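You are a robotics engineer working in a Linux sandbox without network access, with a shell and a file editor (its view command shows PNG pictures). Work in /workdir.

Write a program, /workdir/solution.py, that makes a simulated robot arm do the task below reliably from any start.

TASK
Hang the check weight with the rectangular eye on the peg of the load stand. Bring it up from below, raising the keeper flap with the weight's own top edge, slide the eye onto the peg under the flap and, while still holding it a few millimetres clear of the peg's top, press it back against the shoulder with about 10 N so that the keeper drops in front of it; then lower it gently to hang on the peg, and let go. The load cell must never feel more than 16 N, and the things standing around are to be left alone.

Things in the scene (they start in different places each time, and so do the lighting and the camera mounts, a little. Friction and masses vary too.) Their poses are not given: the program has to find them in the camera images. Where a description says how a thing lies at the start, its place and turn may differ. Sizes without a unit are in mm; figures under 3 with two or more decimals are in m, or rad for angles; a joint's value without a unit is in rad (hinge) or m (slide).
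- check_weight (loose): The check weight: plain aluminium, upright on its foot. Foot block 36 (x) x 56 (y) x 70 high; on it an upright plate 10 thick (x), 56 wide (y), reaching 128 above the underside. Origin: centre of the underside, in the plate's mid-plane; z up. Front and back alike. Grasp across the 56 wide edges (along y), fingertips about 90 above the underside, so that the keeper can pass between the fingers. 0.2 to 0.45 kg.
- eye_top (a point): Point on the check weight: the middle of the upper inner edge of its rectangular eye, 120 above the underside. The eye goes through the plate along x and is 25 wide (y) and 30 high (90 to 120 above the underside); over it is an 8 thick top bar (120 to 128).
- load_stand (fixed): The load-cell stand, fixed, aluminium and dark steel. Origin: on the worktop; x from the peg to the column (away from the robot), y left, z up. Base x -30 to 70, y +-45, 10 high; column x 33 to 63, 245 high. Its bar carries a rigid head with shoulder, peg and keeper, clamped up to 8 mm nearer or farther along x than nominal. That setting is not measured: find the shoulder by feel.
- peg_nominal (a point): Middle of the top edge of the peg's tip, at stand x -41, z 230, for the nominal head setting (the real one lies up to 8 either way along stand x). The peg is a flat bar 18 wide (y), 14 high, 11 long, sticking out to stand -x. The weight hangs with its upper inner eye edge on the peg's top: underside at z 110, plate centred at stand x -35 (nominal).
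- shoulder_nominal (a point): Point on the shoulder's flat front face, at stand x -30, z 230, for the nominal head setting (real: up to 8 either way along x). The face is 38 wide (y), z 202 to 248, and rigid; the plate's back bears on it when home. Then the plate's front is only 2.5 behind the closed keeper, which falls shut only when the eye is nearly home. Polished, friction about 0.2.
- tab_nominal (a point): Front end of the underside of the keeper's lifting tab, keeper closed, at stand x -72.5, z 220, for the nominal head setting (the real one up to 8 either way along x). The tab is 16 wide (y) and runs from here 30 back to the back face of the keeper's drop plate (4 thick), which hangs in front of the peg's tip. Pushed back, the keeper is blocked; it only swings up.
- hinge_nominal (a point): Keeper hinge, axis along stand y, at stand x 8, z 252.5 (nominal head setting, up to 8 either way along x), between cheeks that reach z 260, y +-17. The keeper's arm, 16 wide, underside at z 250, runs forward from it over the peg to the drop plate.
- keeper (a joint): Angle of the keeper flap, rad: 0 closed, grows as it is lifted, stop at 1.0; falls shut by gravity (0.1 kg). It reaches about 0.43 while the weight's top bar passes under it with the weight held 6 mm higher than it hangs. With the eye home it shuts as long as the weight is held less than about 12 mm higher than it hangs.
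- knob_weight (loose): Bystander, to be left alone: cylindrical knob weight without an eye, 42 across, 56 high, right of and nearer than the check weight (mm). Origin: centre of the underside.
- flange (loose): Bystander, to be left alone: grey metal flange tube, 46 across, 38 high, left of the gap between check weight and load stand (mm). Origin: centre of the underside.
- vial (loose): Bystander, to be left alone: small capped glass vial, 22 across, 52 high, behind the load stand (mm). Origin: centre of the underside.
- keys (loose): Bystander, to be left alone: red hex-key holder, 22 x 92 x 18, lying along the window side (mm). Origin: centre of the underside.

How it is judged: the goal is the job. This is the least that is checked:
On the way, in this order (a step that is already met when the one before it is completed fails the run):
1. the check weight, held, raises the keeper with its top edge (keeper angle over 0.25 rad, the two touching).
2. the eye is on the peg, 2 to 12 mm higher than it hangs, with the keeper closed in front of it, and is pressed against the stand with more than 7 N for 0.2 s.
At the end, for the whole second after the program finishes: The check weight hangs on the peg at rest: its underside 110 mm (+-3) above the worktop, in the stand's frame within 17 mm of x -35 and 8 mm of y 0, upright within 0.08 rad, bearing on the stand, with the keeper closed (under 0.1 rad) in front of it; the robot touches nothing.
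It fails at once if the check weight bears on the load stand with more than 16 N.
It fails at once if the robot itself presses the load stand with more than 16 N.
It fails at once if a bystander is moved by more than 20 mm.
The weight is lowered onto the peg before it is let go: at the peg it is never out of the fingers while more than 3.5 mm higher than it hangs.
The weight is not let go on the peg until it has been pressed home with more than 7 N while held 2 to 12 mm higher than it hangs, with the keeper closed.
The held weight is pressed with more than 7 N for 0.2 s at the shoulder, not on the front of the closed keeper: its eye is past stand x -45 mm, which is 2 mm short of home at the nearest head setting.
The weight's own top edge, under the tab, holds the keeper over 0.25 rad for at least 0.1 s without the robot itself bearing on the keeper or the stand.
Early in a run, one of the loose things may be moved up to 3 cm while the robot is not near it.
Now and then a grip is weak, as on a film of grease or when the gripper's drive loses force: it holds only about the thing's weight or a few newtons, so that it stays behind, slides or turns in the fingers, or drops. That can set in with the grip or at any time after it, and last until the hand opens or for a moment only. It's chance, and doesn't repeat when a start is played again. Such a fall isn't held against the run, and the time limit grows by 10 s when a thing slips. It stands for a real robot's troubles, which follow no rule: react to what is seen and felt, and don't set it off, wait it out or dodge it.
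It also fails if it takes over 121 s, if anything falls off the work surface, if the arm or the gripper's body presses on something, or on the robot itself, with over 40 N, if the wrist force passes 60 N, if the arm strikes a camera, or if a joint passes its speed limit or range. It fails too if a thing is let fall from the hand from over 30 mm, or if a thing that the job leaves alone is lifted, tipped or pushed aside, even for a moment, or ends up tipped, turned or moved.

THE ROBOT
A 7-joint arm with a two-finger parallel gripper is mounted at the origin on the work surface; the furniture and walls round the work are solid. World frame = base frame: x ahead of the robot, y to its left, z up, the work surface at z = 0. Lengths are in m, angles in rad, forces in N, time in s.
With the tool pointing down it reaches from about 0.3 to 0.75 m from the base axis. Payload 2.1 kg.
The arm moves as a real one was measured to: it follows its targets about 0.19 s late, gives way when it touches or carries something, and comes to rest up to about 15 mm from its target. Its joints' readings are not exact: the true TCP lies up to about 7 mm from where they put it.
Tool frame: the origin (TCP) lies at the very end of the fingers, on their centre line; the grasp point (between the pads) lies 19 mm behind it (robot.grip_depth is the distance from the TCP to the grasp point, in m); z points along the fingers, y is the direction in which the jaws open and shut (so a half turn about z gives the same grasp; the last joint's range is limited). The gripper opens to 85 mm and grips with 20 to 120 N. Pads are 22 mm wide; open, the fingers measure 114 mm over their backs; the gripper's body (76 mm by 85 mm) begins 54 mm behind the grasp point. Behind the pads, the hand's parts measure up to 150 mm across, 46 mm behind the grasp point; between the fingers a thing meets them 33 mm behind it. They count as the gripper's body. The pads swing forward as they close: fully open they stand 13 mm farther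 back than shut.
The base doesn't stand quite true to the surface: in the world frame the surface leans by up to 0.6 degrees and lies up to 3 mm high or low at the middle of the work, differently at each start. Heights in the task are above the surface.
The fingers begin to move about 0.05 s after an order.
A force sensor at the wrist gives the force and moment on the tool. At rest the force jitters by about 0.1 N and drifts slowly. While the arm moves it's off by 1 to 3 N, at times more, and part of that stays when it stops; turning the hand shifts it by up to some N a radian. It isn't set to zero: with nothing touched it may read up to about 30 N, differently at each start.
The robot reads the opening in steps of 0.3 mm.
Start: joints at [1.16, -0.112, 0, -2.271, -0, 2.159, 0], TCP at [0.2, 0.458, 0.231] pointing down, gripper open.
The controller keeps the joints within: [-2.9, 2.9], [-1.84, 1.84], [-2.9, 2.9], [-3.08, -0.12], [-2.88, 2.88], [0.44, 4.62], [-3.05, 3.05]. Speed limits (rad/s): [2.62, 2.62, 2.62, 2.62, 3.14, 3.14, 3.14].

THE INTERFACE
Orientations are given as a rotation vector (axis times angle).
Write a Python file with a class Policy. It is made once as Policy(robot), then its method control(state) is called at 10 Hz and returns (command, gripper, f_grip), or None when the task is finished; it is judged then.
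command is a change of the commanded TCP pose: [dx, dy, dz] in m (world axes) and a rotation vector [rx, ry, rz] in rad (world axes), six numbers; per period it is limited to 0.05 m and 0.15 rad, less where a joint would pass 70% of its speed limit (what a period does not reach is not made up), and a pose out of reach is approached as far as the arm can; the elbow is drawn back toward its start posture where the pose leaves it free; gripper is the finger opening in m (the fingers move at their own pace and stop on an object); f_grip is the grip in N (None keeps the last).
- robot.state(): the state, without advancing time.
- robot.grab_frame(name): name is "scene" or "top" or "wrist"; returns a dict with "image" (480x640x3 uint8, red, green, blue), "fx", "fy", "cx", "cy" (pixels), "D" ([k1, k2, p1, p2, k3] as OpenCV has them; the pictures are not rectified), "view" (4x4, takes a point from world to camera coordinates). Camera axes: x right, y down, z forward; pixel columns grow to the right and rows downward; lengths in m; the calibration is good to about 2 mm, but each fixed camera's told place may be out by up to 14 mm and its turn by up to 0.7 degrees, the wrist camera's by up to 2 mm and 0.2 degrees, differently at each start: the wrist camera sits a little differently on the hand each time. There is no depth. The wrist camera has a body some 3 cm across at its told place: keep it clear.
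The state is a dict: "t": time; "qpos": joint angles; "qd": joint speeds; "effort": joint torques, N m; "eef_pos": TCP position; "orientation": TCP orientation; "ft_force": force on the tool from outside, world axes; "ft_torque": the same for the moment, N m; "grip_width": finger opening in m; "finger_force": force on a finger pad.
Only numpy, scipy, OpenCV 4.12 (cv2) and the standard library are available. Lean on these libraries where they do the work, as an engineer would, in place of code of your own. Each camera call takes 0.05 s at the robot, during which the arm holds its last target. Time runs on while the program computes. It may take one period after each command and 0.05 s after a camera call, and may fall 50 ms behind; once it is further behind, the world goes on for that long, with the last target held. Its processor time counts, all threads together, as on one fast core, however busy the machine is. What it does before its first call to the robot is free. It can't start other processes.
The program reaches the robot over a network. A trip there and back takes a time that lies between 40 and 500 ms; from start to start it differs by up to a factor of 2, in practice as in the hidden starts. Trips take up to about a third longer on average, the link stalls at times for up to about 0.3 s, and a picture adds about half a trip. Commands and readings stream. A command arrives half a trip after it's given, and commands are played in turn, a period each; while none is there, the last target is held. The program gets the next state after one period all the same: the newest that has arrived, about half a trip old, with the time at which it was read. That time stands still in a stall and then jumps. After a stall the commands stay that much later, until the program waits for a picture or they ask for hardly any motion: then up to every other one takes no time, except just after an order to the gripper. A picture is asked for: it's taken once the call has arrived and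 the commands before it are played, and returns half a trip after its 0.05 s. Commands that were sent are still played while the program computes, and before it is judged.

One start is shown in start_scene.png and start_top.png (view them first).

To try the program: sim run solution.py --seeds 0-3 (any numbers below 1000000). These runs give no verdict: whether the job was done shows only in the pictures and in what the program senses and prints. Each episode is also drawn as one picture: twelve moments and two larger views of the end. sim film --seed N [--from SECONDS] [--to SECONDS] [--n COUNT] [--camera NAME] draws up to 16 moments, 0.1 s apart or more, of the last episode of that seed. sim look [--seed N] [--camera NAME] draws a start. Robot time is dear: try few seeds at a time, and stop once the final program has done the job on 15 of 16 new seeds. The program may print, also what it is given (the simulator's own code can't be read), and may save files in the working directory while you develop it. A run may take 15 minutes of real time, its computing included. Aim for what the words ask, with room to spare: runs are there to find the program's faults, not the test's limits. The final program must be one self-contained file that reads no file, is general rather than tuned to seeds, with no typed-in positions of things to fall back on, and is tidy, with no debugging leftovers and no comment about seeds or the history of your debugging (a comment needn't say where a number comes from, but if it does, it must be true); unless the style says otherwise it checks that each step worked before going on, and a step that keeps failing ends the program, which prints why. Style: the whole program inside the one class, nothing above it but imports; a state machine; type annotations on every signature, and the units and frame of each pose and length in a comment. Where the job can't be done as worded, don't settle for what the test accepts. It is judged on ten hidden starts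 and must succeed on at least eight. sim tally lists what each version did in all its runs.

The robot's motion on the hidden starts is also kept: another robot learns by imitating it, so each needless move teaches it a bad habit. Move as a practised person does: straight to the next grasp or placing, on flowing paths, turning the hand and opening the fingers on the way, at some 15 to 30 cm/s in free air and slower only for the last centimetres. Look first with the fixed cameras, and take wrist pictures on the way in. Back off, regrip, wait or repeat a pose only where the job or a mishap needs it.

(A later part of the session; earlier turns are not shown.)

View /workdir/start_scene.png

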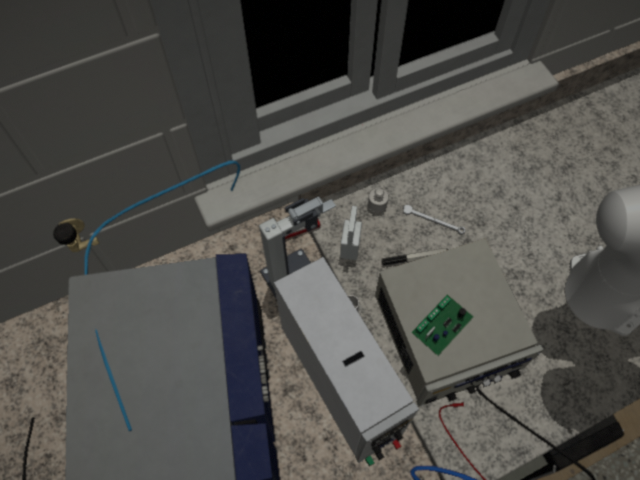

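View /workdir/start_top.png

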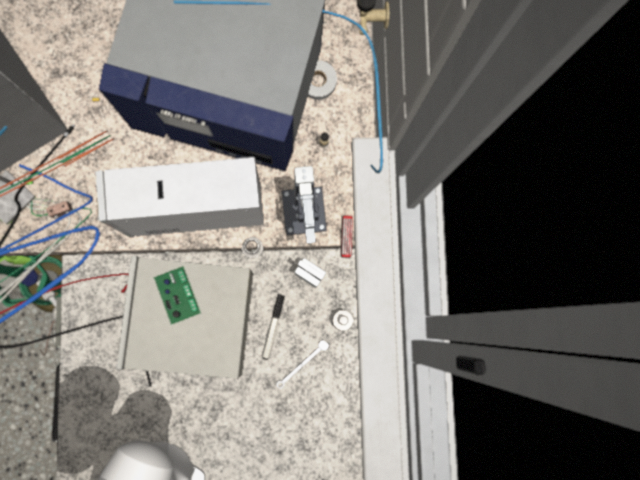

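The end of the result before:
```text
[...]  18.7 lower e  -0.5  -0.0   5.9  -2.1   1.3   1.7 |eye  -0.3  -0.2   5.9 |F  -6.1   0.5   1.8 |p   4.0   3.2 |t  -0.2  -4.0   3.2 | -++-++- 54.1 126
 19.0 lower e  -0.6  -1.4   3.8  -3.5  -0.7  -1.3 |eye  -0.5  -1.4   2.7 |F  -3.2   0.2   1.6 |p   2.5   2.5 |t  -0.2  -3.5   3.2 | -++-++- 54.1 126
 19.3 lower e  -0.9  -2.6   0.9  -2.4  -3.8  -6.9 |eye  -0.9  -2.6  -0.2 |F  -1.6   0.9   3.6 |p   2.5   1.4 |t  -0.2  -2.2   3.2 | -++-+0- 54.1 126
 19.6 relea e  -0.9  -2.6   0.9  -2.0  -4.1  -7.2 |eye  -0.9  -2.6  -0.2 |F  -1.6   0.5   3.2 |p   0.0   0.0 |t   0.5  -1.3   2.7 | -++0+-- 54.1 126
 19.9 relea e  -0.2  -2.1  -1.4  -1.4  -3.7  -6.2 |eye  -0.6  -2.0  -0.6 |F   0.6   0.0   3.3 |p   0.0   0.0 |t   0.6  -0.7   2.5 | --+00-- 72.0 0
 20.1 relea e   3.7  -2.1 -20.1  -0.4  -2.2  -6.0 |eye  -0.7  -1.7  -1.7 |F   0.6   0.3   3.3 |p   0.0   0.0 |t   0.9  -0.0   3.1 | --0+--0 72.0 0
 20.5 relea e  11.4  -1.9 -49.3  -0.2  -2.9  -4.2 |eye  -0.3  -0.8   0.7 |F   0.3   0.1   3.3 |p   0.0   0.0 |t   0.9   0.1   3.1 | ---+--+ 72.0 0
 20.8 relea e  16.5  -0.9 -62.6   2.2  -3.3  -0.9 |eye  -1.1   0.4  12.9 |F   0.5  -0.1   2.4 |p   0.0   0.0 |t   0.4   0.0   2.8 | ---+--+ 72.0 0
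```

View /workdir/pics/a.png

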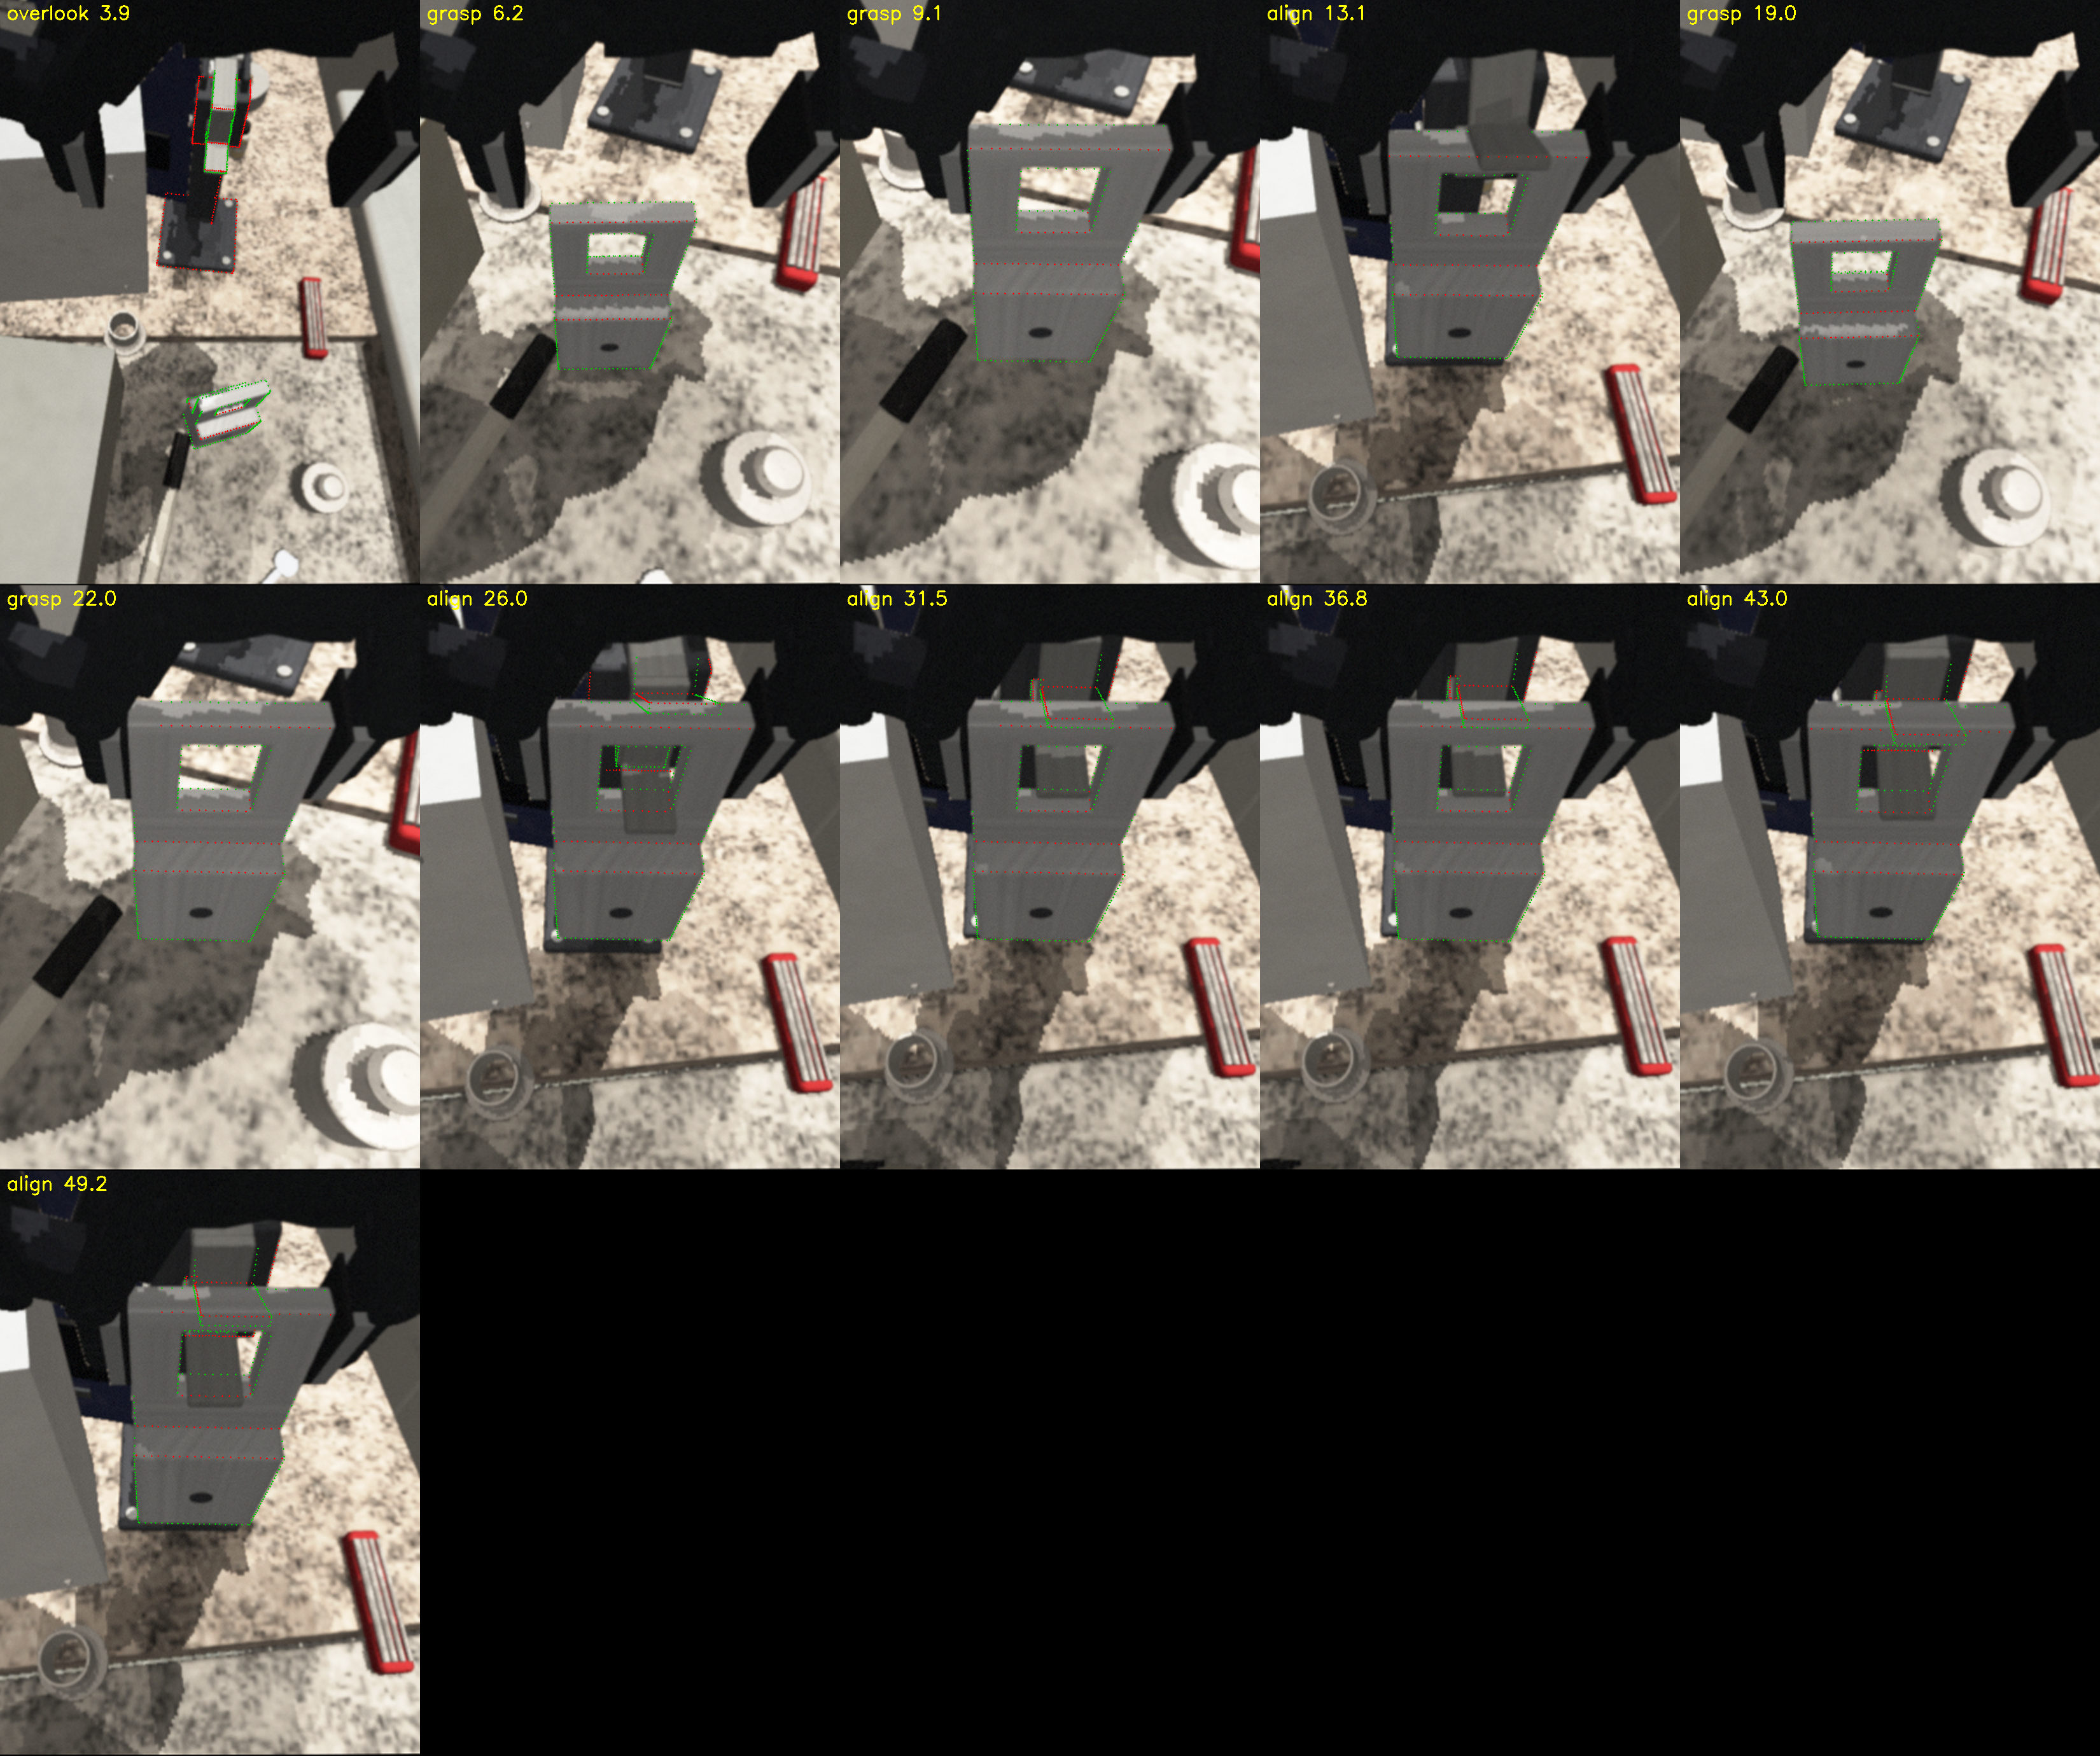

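```bash
cd /workdir; python3 - <<'E'
from ed import *
e=Ed()
e.rep("(520, 620, -230, 60, 0, 242, 0)","(520, 620, -233, 60, 0, 244, 0)")
e.rep("GRIP_POINT = np.array([0.0, 0.0, 0.110])","GRIP_POINT = np.array([0.0, 0.0, 0.112])")
e.rep("max(0.0, self._span() - self.PLAY), self.GRIP","self._span() - 0.01, self.GRIP")
e.rep('"find_again": self._find_again}','"withdraw": self._withdraw, "find_again": self._find_again,\n                  "take_at_peg": self._take_at_peg}')
e.fn('_raise_keeper','''
    def _raise_keeper(self) -> Generator[np.ndarray, None, Optional[str]]:
        """Carry the weight in under the tab and up, so that its top edge lifts the keeper."""
        self.push = self.LOAD.copy()
        way = self._carry_poses()
        legs = list(zip(way, (0.1, 0.18, 0.18, 0.06, 0.04, 0.03)))
        if self.goal[2, 3] > way[0][2, 3]:
            legs = legs[2:]
        if (yield from self._move(legs, lambda: self._weak() or self._bumped())):
            yield from self._settle(0.012)
        if self._lost():
            return self._retry("the weight slid out of the fingers", "find_again")
        if self._weak():
            return self._retry("the grip has lost its force", "set_down")
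        if self._bumped():
            return self._retry("something was in the way to the tab", "withdraw")
        return "align"
''')
e.fn('_align','''
    def _align(self) -> Generator[np.ndarray, None, Optional[str]]:
        """See eye and head in one picture, check grip and keeper, and line the eye up."""
        pic = self._picture("wrist")
        slipped = self._slipped(pic, self._head_parts(self.head, pic.tool @ self.held))
        raised = not slipped and self._locate_raised_keeper(pic)
        yield self._follow(self.goal)
        self.tare = self.forces[-1]
        if raised:
            along = self.head[:3, 0]  # world
            legs = [(self._holding(self.HANGING[0] - short, 0.0, self.CLEARANCE), speed)
                    for short, speed in ((0.02, 0.025), (0.015, 0.006), (0.0135, 0.0004))]
            yield from self._move(legs, lambda: self._lined_up() or self._weak(), 0.2, [along])
        if self._lost():
            return self._retry("the weight slid out of the fingers", "find_again")
        if slipped or self._weak():
            return self._retry("the weight moved in the fingers", "set_down")
        if not raised:
            return self._retry("the keeper isn't lying on the weight's top edge", "withdraw")
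        if not self._lined_up():
            return self._retry("the eye doesn't come into line with the peg", "align")
        return "press"
''')
e.fn('_press','''
    def _press(self) -> Generator[np.ndarray, None, Optional[str]]:
        """Slide the eye on until the shoulder is felt, press, and see that the keeper has dropped."""
        along = self.head[:3, 0]  # world
        pressed = yield from self._feel_home()
        on_peg = self._eye_offset()[0] > -self.SHORT
        if self._lost():
            return self._retry("the weight slid out of the fingers", "take_at_peg")
        if not on_peg:
            back = self._holding(self.UNDER_TAB, 0.0, self.CLEARANCE)
            yield from self._move([(back, 0.04)], blocked=[along])
            yield from self._settle(0.004)
            return self._retry("the eye caught on the peg's tip", "align")
        pic = self._picture("wrist")
        if self._slipped(pic, self._head_parts(self.head)):
            self.grip = self.FIRM_GRIP
        closed = self._locate_closed_keeper(pic)
        yield self._follow(self.goal, [along])
        if pressed and closed and 0.003 < self._eye_offset()[2] < 0.011:
            return "lower"
        yield from self._ease_to(self.CLEARANCE if closed else 0.003, 0.0)
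        if not pressed:
            return self._retry("the grip gave way under the press", "press")
        if not closed:
            return self._retry("the keeper didn't drop in front of the weight", "press")
        return self._retry("the eye wasn't a few millimetres clear of the peg", "press")
''')
e.rep('''        easing = along * (self.push @ along - 2.5) / 8
        step = self._between(self.goal, self._holding(self.HANGING[0], 0.0, -0.001)) / 8
        for _ in range(8):
            self.push -= easing
            yield self._follow(self._moved(self.goal, step), [along, up])
''','''        yield from self._ease_to(-0.001, 2.5)
''')
e.rep("if borne > 1.8 and heights[-1] < 0.002 and heights[0] - heights[-1] < 0.0003:","at_rest = len(heights) == 3 and heights[0] - heights[-1] < 0.0003\n            if at_rest and borne > 1.6 and (heights[-1] < 0.0015 or borne > 5.0):")
e.fn('_feel_home','''
    def _feel_home(self) -> Generator[np.ndarray, None, bool]:
        """Advance along the peg and build up the press; tell whether it was held."""
        along, up = self.head[:3, 0], self.head[:3, 2]  # world
        home = self._holding(self.HANGING[0], 0.0, self.CLEARANCE)
        yield from self._move([(home, 0.016)], lambda: self._lost() or self._force() @ along < -4.0,
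                              0.2, [along])
        added: deque = deque(maxlen=8)  # push that is not yet in the readings, N
        touched = np.inf  # the eye's x from its hanging place when the shoulder was felt, m
        steady = 0  # periods at the wanted force
        for _ in range(80):
            force, (depth, _, rise) = -self._force() @ along, self._eye_offset()
            if self._lost() or (depth < -self.SHORT and force > 3.0):
                break
            if force > 2.0:
                touched = min(touched, depth)
            if depth > min(touched + 0.003, 0.006):
                self.grip = self.FIRM_GRIP
                break
            steady = steady + 1 if abs(force - self.PRESS) < 1.3 else 0
            if steady >= 3:
                return True
            wanted = self.PRESS + 1.0 if depth > -self.SHORT else 4.0  # friction takes a part, N
            added.append(np.clip(0.5 * (wanted - force - 0.65 * sum(added)), -0.8, 0.8))
            self.push += along * added[-1]
            level = abs(rise - self.CLEARANCE) < 0.002
            yield self._follow(self.goal, [along, up] if level else [along])
        self.push -= along * (self.push @ along)
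        yield self._follow(self.goal, [along])
        return False

    def _ease_to(self, rise: float, press: float) -> Generator[np.ndarray, None, None]:
        """Slide along the shoulder to a rise over hanging (m) as the press falls to a force (N)."""
        along, up = self.head[:3, 0], self.head[:3, 2]  # world
        easing = along * (self.push @ along - press) / 8
        step = self._between(self.goal, self._holding(self.HANGING[0], 0.0, rise)) / 8
        for _ in range(8):
            self.push -= easing
            yield self._follow(self._moved(self.goal, step), [along, up])
''')
e.rep("abs(force - self.PRESS) < 1.3","-1.2 < force - self.PRESS < 2.0")
e.rep("    CLEARANCE = ","    SHORT = 0.007  # an eye stopped this far before the shoulder is not on the peg, m\n    CLEARANCE = ")
e.fn('_set_down','''
    def _withdraw(self) -> Generator[np.ndarray, None, Optional[str]]:
        """Draw the weight straight back from the keeper, to come in afresh."""
        yield from self._move([(self._clear_of_tab(), 0.08)], blocked=[self.head[:3, 0]])
        return "raise_keeper"

    def _set_down(self) -> Generator[np.ndarray, None, Optional[str]]:
        """Take the weight back to where it stood and open the hand, to grip it afresh."""
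        self.grip = self.FIRM_GRIP
        lifted, clear = self._carry_poses()[:2]
        legs = [(self._clear_of_tab(), 0.08)]
        legs += [(pose, 0.13) for pose in (clear, lifted) if pose[2, 3] < self.goal[2, 3]]
        legs += [(self.weight @ np.linalg.inv(self.held), 0.04)]
        if not (yield from self._move(legs, self._lost)):
            return "find_again"
        yield from self._let_stand()
        return "reach"
''')
e.fn('_find_again','''
    def _find_again(self) -> Generator[np.ndarray, None, Optional[str]]:
        """Open the empty hand clear of the stand and look for the weight below it."""
        yield from self._move([(self._clear_of_tab(), 0.1)])
        yield from self._open()
        pic = self._picture("wrist")
        if (self._locate_weight(pic, self.weight, 0.03, 0.45)
                or self._locate_weight(pic, pic.tool @ self.held, 0.08, 1.5)):
            return "reach"
        return "overlook"

    def _take_at_peg(self) -> Generator[np.ndarray, None, Optional[str]]:
        """Grip the weight again where it has slid out onto the peg, so that it can be pressed."""
        yield from self._open()
        if not self._locate_hanging(self._picture("wrist")):
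            return "find_again"
        yield from self._move([(self._grasp_poses()[0], 0.04)])
        yield from self._settle(0.002)
        yield from self._close()
        pic = self._picture("wrist")
        if not self._locate_hanging(pic):
            return self._retry("the weight isn't on the peg any more", "find_again")
        self.held = np.linalg.inv(pic.tool) @ self.weight
        self.push = self.LOAD.copy()
        return "press"
''')
e.rep('''        self.opening, self.grip = self._span() - 0.01, self.GRIP
        yield from self._wait(lambda: self.state["grip_width"] < self._span() + 0.004, 2.0)
''','''        yield from self._close()
''')
e.fn('_open','''
    def _close(self) -> Generator[np.ndarray, None, None]:
        """Close the fingers on the plate."""
        self.opening, self.grip = self._span() - 0.01, self.GRIP
        yield from self._wait(lambda: self.state["grip_width"] < self._span() + 0.01, 2.0, np.eye(3))

    def _open(self) -> Generator[np.ndarray, None, bool]:
        """Open the fingers just clear of the weight; tell whether they did."""
        self.opening, self.push = self._span() + 0.013, np.zeros(3)
        free = self._span() + 0.005  # m
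        yield from self._wait(lambda: self.state["grip_width"] > free, 2.0, np.eye(3))
        return self.state["grip_width"] > free
''')
e.rep('''limit: float) -> Generator[np.ndarray, None, None]:
        """Hold''','''limit: float,
              blocked: Sequence[np.ndarray] = ()) -> Generator[np.ndarray, None, None]:
        """Hold''')
e.rep('''                return
            yield self._follow(self.goal)''','''                return
            yield self._follow(self.goal, blocked)''')
e.rep('''        pic = self._picture("wrist")
        hanging, head = self.head @ self._pose(self.HANGING), self._head_parts(self.head)
        rough, _ = self._search(pic, self._weight_parts, [hanging],
                                self._grid((0.005, 0.007, 0), 0.001), head)
        _, score = self._refine_weight(pic, rough, (0.002, 0.002, 0.002, 0.015, 0.015, 0.03), head)
        if score < self.FOUND:
''','''        if not self._locate_hanging(self._picture("wrist")):
''')
e.rep('''    def _refine_weight''','''    def _locate_hanging(self, pic: SimpleNamespace) -> bool:
        """Update the weight's pose if it is seen hanging on the peg."""
        head = self._head_parts(self.head)
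        rough, _ = self._search(pic, self._weight_parts, [self.head @ self._pose(self.HANGING)],
                                self._grid((0.006, 0.007, 0.002), 0.001), head)
        weight, score = self._refine_weight(pic, rough, (0.002, 0.002, 0.002, 0.015, 0.015, 0.03),
                                            head)
        if score > self.FOUND:
            self.weight = weight
        return score > self.FOUND

    def _refine_weight''')
e.fn('_holding','''
    def _holding(self, x: float, y: float, rise: float, yaw: float = 0.0) -> np.ndarray:
        """Tool pose (world) for the weight at x, y, yaw (head frame) and a rise over hanging (m)."""
        weight = self.head @ self._pose((x, y, self.HANGING[2] + rise), (0, 0, yaw))
        return weight @ np.linalg.inv(self.held)
''')
e.fn('_carry_poses','''
    def _carry_poses(self) -> list[np.ndarray]:
        """Tool poses (world) that take the weight from the worktop to under the raised keeper.

        They are: lifted off, over the bystanders, before the tab, under it, nearly up, and up.
        Where the left knuckle would meet the tall instrument beside the stand, the hand keeps
        to the right and turns that knuckle back until it is above the instrument.
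        """
        x = (np.linalg.inv(self.head) @ self.weight)[0, 3]  # head frame, m
        tight = self._apply(self.head, self.TAB)[1] + 0.073 - self.furniture.boxes[3, 1, 0]  # m
        y, yaw = -np.clip(tight, 0.0, 0.014), np.interp(tight, (0.008, 0.022), (0.0, 0.3))
        before = self._holding(np.clip(x, -0.11, -0.068), y, -0.028, yaw)
        lifted = self._pose((0, 0, 0.025)) @ self.weight @ np.linalg.inv(self.held)
        clear = self._moved(lifted, self._between(lifted, before) * (0.15, 0.3, 0.85, 0.5, 0.5, 0.5))
        return [lifted, clear, before, self._holding(-0.067, y, -0.028, yaw),
                self._holding(-0.066, y, 0.002, yaw),
                self._holding(self.UNDER_TAB, 0.0, self.CLEARANCE)]

    def _clear_of_tab(self) -> np.ndarray:
        """The goal (world), drawn back along the peg's line until it is well before the tab."""
        beyond = (np.linalg.inv(self.head) @ self.goal)[0, 3] - (self.TAB[0] - 0.03)  # m
        return self._pose(-max(0.0, beyond) * self.head[:3, 0]) @ self.goal
''')
e.rep("self.forces: deque = deque(maxlen=3)","self.forces: deque = deque(maxlen=10)")
e.rep("np.mean(self.forces, axis=0) - self.tare","np.array(self.forces)[-2:].mean(axis=0) - self.tare")
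e.fn('_bumped','''
    def _bumped(self) -> bool:
        """Whether the wrist force has just changed by more than motion or the load explains."""
        forces = np.array(self.forces)
        change = forces[-2:].mean(axis=0) - forces[:4].mean(axis=0)  # world axes, N
        return bool(np.hypot(*change[:2]) > 6.0 or abs(change[2]) > 11.0)

    def _weak(self) -> bool:
        """Whether the pads press far less than ordered."""
        return self.state["finger_force"] < 0.4 * self.GRIP
''')
e.rep('''        raised = score > 0.7 * self.FOUND and self._keeper_angle(head, weight) > 0.25
''','''        _, closed = self._search(pic, self._head_parts, [self.head], shifts, others)
        raised = score > max(0.8 * self.FOUND, closed) and self._keeper_angle(head, weight) > 0.25
''')
e.rep('''        rough, _ = self._search(pic, lambda pose: self._head_parts(pose, weight), [self.head],
                                self._grid((0.01, 0.008, 0), 0.0005), others)''','''        shifts = self._grid((0.01, 0.008, 0), 0.0005)
        rough, _ = self._search(pic, lambda pose: self._head_parts(pose, weight), [self.head],
                                shifts, others)''')
e.t=e.t.replace("0.7 * self.FOUND","self.FOUND")
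e.save()
w=open('wrap.txt').read().replace("stand_up","take_at_peg").replace("'W',s.weight[:3,3]*1e3,round(s._yaw(s.weight),2)","'W',s.F[min(2,len(s.F)-1)]['weight'][:3,3]*1e3,round(s._yaw(s.F[min(2,len(s.F)-1)]['weight']),2)").replace("in('raise_keeper',","in(");open('wrap.txt','w').write(w)
E
cat > t.py <<'E'
from off import *
from solution import Policy
class Q(Policy):
    def _search(s,*a):
        r=super()._search(*a);s.sc.append(round(r[1],2));return r
    def _fit(s,*a,**k):
        r=super()._fit(*a,**k);s.sc.append(('fit',round(r[1],2)));return r
P=Q(None)
for fn in sorted(glob.glob('data/r*')):
  L,F=pickle.load(open(fn,'rb'))
  for f in F:
    if f['phase']=='align':
        P.head,P.held,P.sc=f['head'].copy(),f['held'],[];pic=getpic(P,f,'wrist',.055);print(fn,P._locate_raised_keeper(pic),P.sc)
    if f['phase']=='overlook':
        P.head,P.sc=F[-1]['head'].copy(),[];pic=getpic(P,f,'wrist',.072);w=f['fits'][1][0][0][1]
        P._locate_weight(pic,P.head@P._pose((-.18,0,0)),.15,1.5);a=P.sc[-1],np.linalg.norm(P.weight[:2,3]-w[:2,3]).round(3)
        P._locate_weight(pic,P._pose((-.1,0,0))@w,.05,1.5);print(fn,'top err',(f['weight']-w)[:2,3],'wide',a,'false',P.sc[-1])
E
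OMP_NUM_THREADS=1 python3 t.py; python3 show.py 2662 6 9.3 1; sh go.sh 7,10,11,12,13,14 | grep -v drawn
```

```text
data/r2311.pkl top err [-0.0212  0.0103] wide (('fit', 0.59), np.float64(0.001)) false ('fit', 0.24)
data/r2311.pkl True [0.51, ('fit', 0.46), 0.32]
data/r2662.pkl top err [0.0121 0.0223] wide (('fit', 0.52), np.float64(0.0)) false ('fit', 0.29)
data/r2662.pkl True [0.37, ('fit', 0.32), 0.24]
data/r2662.pkl False [0.34, ('fit', 0.22), 0.47]
data/r2662.pkl False [0.35, ('fit', 0.28), 0.51]
data/r2662.pkl False [0.32, ('fit', 0.24), 0.58]
data/r2662.pkl False [0.36, ('fit', 0.29), 0.4]
data/r2662.pkl False [0.3, ('fit', 0.22), 0.42]
data/r2822.pkl top err [-0.0027  0.0126] wide (('fit', 0.6), np.float64(0.001)) false ('fit', 0.23)
data/r2822.pkl True [0.5, ('fit', 0.51), 0.36]
data/r3799.pkl top err [-0.0354  0.0277] wide (('fit', 0.63), np.float64(0.001)) false ('fit', 0.25)
data/r3799.pkl True [0.39, ('fit', 0.37), 0.27]
data/r5121.pkl top err [-0.0209  0.0099] wide (('fit', 0.37), np.float64(0.16)) false ('fit', 0.28)
data/r5121.pkl True [0.43, ('fit', 0.4), 0.32]
data/r5506.pkl top err [0.0014 0.0087] wide (('fit', 0.5), np.float64(0.0)) false ('fit', 0.39)
data/r5506.pkl True [0.41, ('fit', 0.43), 0.33]
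data/r5993.pkl top err [-0.0402  0.0436] wide (('fit', 0.56), np.float64(0.001)) false ('fit', 0.27)
data/r5993.pkl False [0.31, ('fit', 0.22), 0.38]
data/r5993.pkl False [0.33, ('fit', 0.26), 0.33]
data/r5993.pkl False [0.35, ('fit', 0.29), 0.32]
data/r8180.pkl top err [-0.0041  0.0145] wide (('fit', 0.54), np.float64(0.001)) false ('fit', 0.23)
data/r8180.pkl True [0.49, ('fit', 0.5), 0.32]
data/r9169.pkl top err [-0.0227  0.003 ] wide (('fit', 0.57), np.float64(0.002)) false ('fit', 0.3)
data/r9169.pkl True [0.46, ('fit', 0.44), 0.36]
  6.0 reach e -17.8  -2.2  82.7  11.9 -11.5 -14.7 |eye -172.0 -28.3 -121.5 |F   2.1  -8.6   1.2 |p   0.0   0.0 |t   0.1  -1.0   2.4 | -++-++- 72.0 0
  6.1 reach e -15.2  -1.6  65.0  11.4 -10.7  -5.5 |eye -169.5 -27.1 -140.2 |F   2.3  -8.1   0.3 |p   0.0   0.0 |t   0.2  -1.2   2.4 | -++-++- 72.0 0
  6.2 grasp e -12.3  -2.0  50.0  11.5 -10.3  -4.8 |eye -166.9 -26.2 -156.6 |F   1.9  -7.9   1.2 |p   0.0   0.0 |t   3.7  -0.8  -1.5 | -++-++- 72.0 0
  6.9 grasp e  -1.1   0.2  -0.7   3.7   6.7  -3.9 |eye -158.0 -22.2 -211.0 |F   2.7  -8.2   0.8 |p   0.0   0.0 |t   2.8  -1.7   1.6 | -++-++- 72.0 0
  7.0 grasp e  -2.1  -1.9   4.9   3.0   6.7  -7.5 |eye -158.5 -23.1 -211.0 |F   2.5  -8.2   1.3 |p   0.0   0.0 |t   2.5  -2.0   3.7 | +++-++- 72.0 0
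  7.1 grasp e  -3.5  -3.0  11.2   2.8   6.8  -8.8 |eye -158.7 -23.5 -211.0 |F   2.5  -8.1   1.0 |p   0.0   0.0 |t   2.4  -1.8   4.6 | +++-++- 72.0 0
  7.2 grasp e  -4.9  -3.5  18.1   2.8   6.8  -8.8 |eye -158.7 -23.5 -211.0 |F   2.7  -8.2   1.1 |p   0.0   0.0 |t   2.4  -1.4   4.2 | ++0-++- 72.0 0
  7.3 grasp e  -5.3  -3.3  25.1   3.4   3.9  -8.5 |eye -157.4 -22.7 -210.7 |F   2.6  -8.2   1.5 |p   0.0   0.0 |t   2.2  -1.3   3.9 | 0++-++- 72.0 0
  7.4 grasp e  -4.8  -2.7  31.4   2.8   0.5  -6.3 |eye -155.2 -21.5 -211.1 |F   2.7  -7.7   1.0 |p   0.0   0.0 |t   1.8  -1.3   3.7 | -++-++- 72.0 0
  7.5 grasp e  -5.0  -2.3  36.5   0.9   0.1  -3.4 |eye -154.1 -20.8 -212.3 |F   2.7  -8.0   1.1 |p   0.0   0.0 |t   1.7  -1.4   3.0 | -++-++- 72.0 0
  7.6 grasp e  -4.7  -1.3  38.2   0.7  -2.5  -0.7 |eye -152.7 -19.3 -214.6 |F   2.6  -8.0   1.4 |p   0.0   0.0 |t   1.5  -1.7   2.7 | -++-++- 72.0 0
  7.7 grasp e  -4.4  -0.5  37.4   1.2  -4.8   0.3 |eye -151.8 -18.2 -217.2 |F   3.0  -7.6   1.1 |p   0.0   0.0 |t   1.2  -2.0   2.7 | -++-++- 72.0 0
  7.8 grasp e  -3.1   1.0  29.7   2.4  -8.6   1.3 |eye -150.3 -16.3 -224.7 |F   2.9  -7.9   0.8 |p   0.0   0.0 |t   0.9  -2.3   2.8 | -++-++- 72.0 0
  7.9 grasp e  -2.4   1.7  23.2   2.5  -8.9   1.5 |eye -149.6 -15.5 -231.2 |F   2.7  -7.7   1.6 |p   0.0   0.0 |t   0.8  -2.6   2.9 | -++-+0- 72.0 0
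  8.0 grasp e  -1.8   2.1  15.7   2.5  -8.4   1.3 |eye -149.1 -15.0 -238.7 |F   2.4  -8.1   1.9 |p   0.0   0.0 |t   0.7  -2.9   3.0 | -++000- 72.0 0
  8.1 grasp e  -1.5   2.5  10.0   2.4  -7.5   1.3 |eye -148.9 -14.6 -244.4 |F   2.3  -8.0   1.2 |p   0.0   0.0 |t   0.8  -3.3   3.0 | -++0-00 72.0 0
  8.2 grasp e  -1.7   3.0   1.8   1.6  -3.6   1.7 |eye -149.6 -14.1 -252.7 |F   2.2  -8.0   0.2 |p   0.0   0.0 |t   1.3  -3.7   3.0 | -+++-00 72.0 0
  8.3 grasp e  -2.5   3.4  -2.3   1.6   0.9   2.3 |eye -151.0 -13.8 -257.0 |F   2.7  -8.1   0.4 |p   0.0   0.0 |t   2.1  -4.2   3.7 | -+++--+ 72.0 0
  8.4 grasp e  -3.2   3.4  -3.7   3.0   3.4   1.7 |eye -152.0 -13.8 -258.4 |F   2.7  -8.0   0.7 |p   0.0   0.0 |t   3.0  -4.7   4.7 | -+++--+ 72.0 0
  8.5 grasp e  -2.8   2.2  -3.1   2.2   1.7   0.1 |eye -151.3 -15.0 -257.8 |F   2.6  -8.0   0.8 |p   0.0   0.0 |t   3.3  -4.8   5.2 | -+++--+ 72.0 0
  8.6 grasp e  -1.7   0.8  -1.9   0.7  -0.9  -1.0 |eye -149.7 -16.5 -256.6 |F   2.6  -8.0   1.4 |p   0.0   0.0 |t   3.2  -4.4   5.2 | -+++--+ 72.0 0
  8.7 grasp e  -0.2  -0.4  -0.7  -1.2  -3.6  -0.7 |eye -147.8 -17.7 -255.3 |F   2.4  -8.0   0.7 |p   0.0   0.0 |t   2.5  -3.9   4.8 | -0++--+ 72.0 0
  8.8 grasp e   1.3  -1.5   0.3  -3.3  -5.0   1.4 |eye -146.0 -18.8 -254.2 |F   2.4  -8.3   1.1 |p   0.0   0.0 |t   1.5  -3.2   4.1 | -0++--+ 72.0 0
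  8.9 grasp e   2.8  -2.2   1.1  -2.7  -5.3   3.3 |eye -144.5 -19.3 -253.4 |F   2.9  -8.1   0.8 |p   0.0   0.0 |t   0.5  -2.5   3.4 | -0+0--+ 72.0 0
  9.0 grasp e   3.8  -2.8   2.0  -1.0  -5.6   4.6 |eye -143.4 -19.6 -252.5 |F   2.8  -7.7   0.9 |p   0.0   0.0 |t  -0.3  -2.1   2.8 | --+0--+ 72.0 0
  9.1 grasp e   4.2  -2.3   2.6   3.6  -4.7   5.6 |eye -173.2 -32.6 -110.5 |F   1.9  -6.4   2.2 |p   0.0   0.0 |t  -0.8  -2.0   2.4 | --+--0+ 59.1 1
seed 7: ran (40.08 s, 0.56 s of it while the program computed)
  peaks (forces smoothed over 0.04 s; joint_speed as a share of its limit): {'wrist_N': 10.31, 'joint_speed': 0.31}
  printed:
    Going to 'set_down': the grip has lost its force.
    Going to 'withdraw': the keeper isn't lying on the weight's top edge.
    Going to 'withdraw': the keeper isn't lying on the weight's top edge.
    The weight hangs on the peg behind the keeper.
    2662 head [ 588.2 -290.6    4.1] -0.1 set 4.9 W [ 382.1 -302.5    2.3] 0.3 plan 0.00 0.22 lean [1.7 6.7]
    survey@0.7 | overlook@4.0[0.63, 0.53] | reach@6.2 | grasp@9.9[0.6, 0.53] | raise_keeper@10.7 | set_down@10.9 | find_again@12.1[0.53] | reach@13.4 | grasp@17.1[0.64, 0.52] | raise_keeper@20.5 | align@21.2[0.48, 0.32] eye[-30.3   2.3   4.3] F[ 0.  -0.2 -0.2] | withdraw@22.0 | raise_keeper@24.8 | align@25.5[0.44, 0.31] eye[-30.7   1.7   6.3] F[-0.2 -0.1  0.1] | withdraw@26.4 | raise_keeper@29.1 | align@30.9[0.45, 0.33] eye[-21.2  -1.2   7.4] F[-0.  -0.1  0.1] | press@34.5[0.49, 0.51] eye[-0.1 -0.1  4.5] F[-9.1  1.   2.3] | lower@36.5 eye[-0.4 -0.5 -0.1] F[-1.3  0.3  2.9] | release@38.1[0.58]
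seed 10: ran (32.13 s, 0.47 s of it while the program computed)
  peaks (forces smoothed over 0.04 s; joint_speed as a share of its limit): {'wrist_N': 10.91, 'joint_speed': 0.49}
  printed:
    Going to 'reach': the weight stood too close to something for its grasp.
    The weight hangs on the peg behind the keeper.
    3305 head [ 606.2 -333.4    2. ] -0.12 set 0.7 W [ 408.4 -361.8    1.4] 0.73 plan 0.00 0.22 lean [ 1.3 16.9]
    survey@0.8 | overlook@4.2[0.68, 0.55] | reach@6.5 | grasp@9.8[0.57, 0.52] | make_room@11.9 | reach@14.1 | grasp@18.0[0.51, 0.49] | raise_keeper@21.2 | align@23.1[0.5, 0.43] eye[-20.2   1.2   6.5] F[0.2 0.2 0.1] | press@27.0[0.54, 0.51] eye[-0.1  0.1  7.5] F[-9.7  0.5  2.9] | lower@28.5 eye[-0.7 -0.7 -0.4] F[-0.8  0.6  2.5] | release@30.1[0.49]
seed 11: ran (24.87 s, 0.42 s of it while the program computed)
  peaks (forces smoothed over 0.04 s; joint_speed as a share of its limit): {'wrist_N': 11.56, 'joint_speed': 0.28}
  printed:
    The weight hangs on the peg behind the keeper.
    4795 head [ 558.2 -347.8   -0.4] -0.16 set 5.1 W [ 368.5 -309.8    0.1] -0.28 plan 0.00 0.22 lean [ 3.2 12.3]
    survey@0.8 | overlook@4.2[0.63, 0.59] | reach@6.4 | grasp@10.1[0.59, 0.53] | raise_keeper@13.1 | align@15.4[0.54, 0.5] eye[-17.2   0.9   6.5] F[0.3 0.3 0.3] | press@19.6[0.59, 0.52] eye[-0.1  0.7  6.1] F[-10.4   0.2   2.6] | lower@21.0 eye[-0.6 -1.3  0. ] F[-2.3  1.   3.1] | release@22.8[0.53]
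seed 12: ran (24.12 s, 0.38 s of it while the program computed)
  peaks (forces smoothed over 0.04 s; joint_speed as a share of its limit): {'wrist_N': 12.68, 'joint_speed': 0.44}
  printed:
    The weight hangs on the peg behind the keeper.
    4420 head [ 591.5 -350.2    5.4] -0.11 set 4.8 W [ 398.1 -357.5    3.2] -1.03 plan 0.00 0.22 lean [ 3.7 20.3]
    survey@0.8 | overlook@4.2[0.71, 0.58] | reach@6.7 | grasp@9.8[0.68, 0.62] | raise_keeper@13.0 | align@14.8[0.57, 0.51] eye[-21.7   0.    6.4] F[ 0.1 -0.1 -0.3] | press@19.0[0.61, 0.57] eye[-0.1  0.3  7.2] F[-11.8  -0.1   3.6] | lower@20.5 eye[-0.5  0.2  0.2] F[-2.2  0.9  3.6] | release@22.1[0.53]
seed 13: ran (25.55 s, 0.42 s of it while the program computed)
  peaks (forces smoothed over 0.04 s; joint_speed as a share of its limit): {'wrist_N': 10.0, 'joint_speed': 0.39}
  printed:
    The weight hangs on the peg behind the keeper.
    0015 head [ 588.3 -311.8    6. ] 0.12 set -0.9 W [ 441.  -334.6   -4.2] 0.4 plan 0.00 0.22 lean [-2.9  6.4]
    survey@0.8 | overlook@4.1[0.58, 0.52] | reach@6.4 | grasp@10.4[0.5, 0.48] | raise_keeper@13.3 | align@15.4[0.46, 0.38] eye[-17.4   1.3   6.9] F[0.4 0.3 0.1] | press@19.2[0.47, 0.43] eye[-0.1 -1.2  3.6] F[-9.2 -0.2  1.7] | lower@21.5 eye[-0.5  1.1 -2.3] F[-1.4  0.7  3.1] | release@23.3[0.54]
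seed 14: ran (34.39 s, 0.4 s of it while the program computed)
  peaks (forces smoothed over 0.04 s; joint_speed as a share of its limit): {'wrist_N': 10.28, 'joint_speed': 0.52}
  printed:
    Going to 'reach': the weight stood too close to something for its grasp.
    Going to 'press': the grip gave way under the press.
    The weight hangs on the peg behind the keeper.
    5264 head [ 595.6 -320.2    4.6] 0.17 set 1.2 W [ 366.7 -364.3   -1.6] -0.03 plan 0.00 0.22 lean [-2.3 17.2]
    survey@0.7 | overlook@4.0[0.57, 0.5] | reach@6.9 | grasp@9.9[0.38, 0.43] | make_room@11.8 | reach@14.1 | grasp@17.1[0.57, 0.55] | raise_keeper@20.3 | align@22.3[0.5, 0.4] eye[-17.8   1.    6.3] F[0.1 0.1 0.1] | press@26.4[0.6, 'SLIP', 0.52] eye[-2.8 -0.3  5.1] F[ 0.6 -0.   0.7] | press@29.4[0.58, 0.42] eye[-0.1  0.1  6.7] F[-9.7  0.2  2.1] | lower@30.9 eye[-0.6 -1.5 -1.6] F[-0.   0.   2.6] | release@32.5[0.62]
6 run
```

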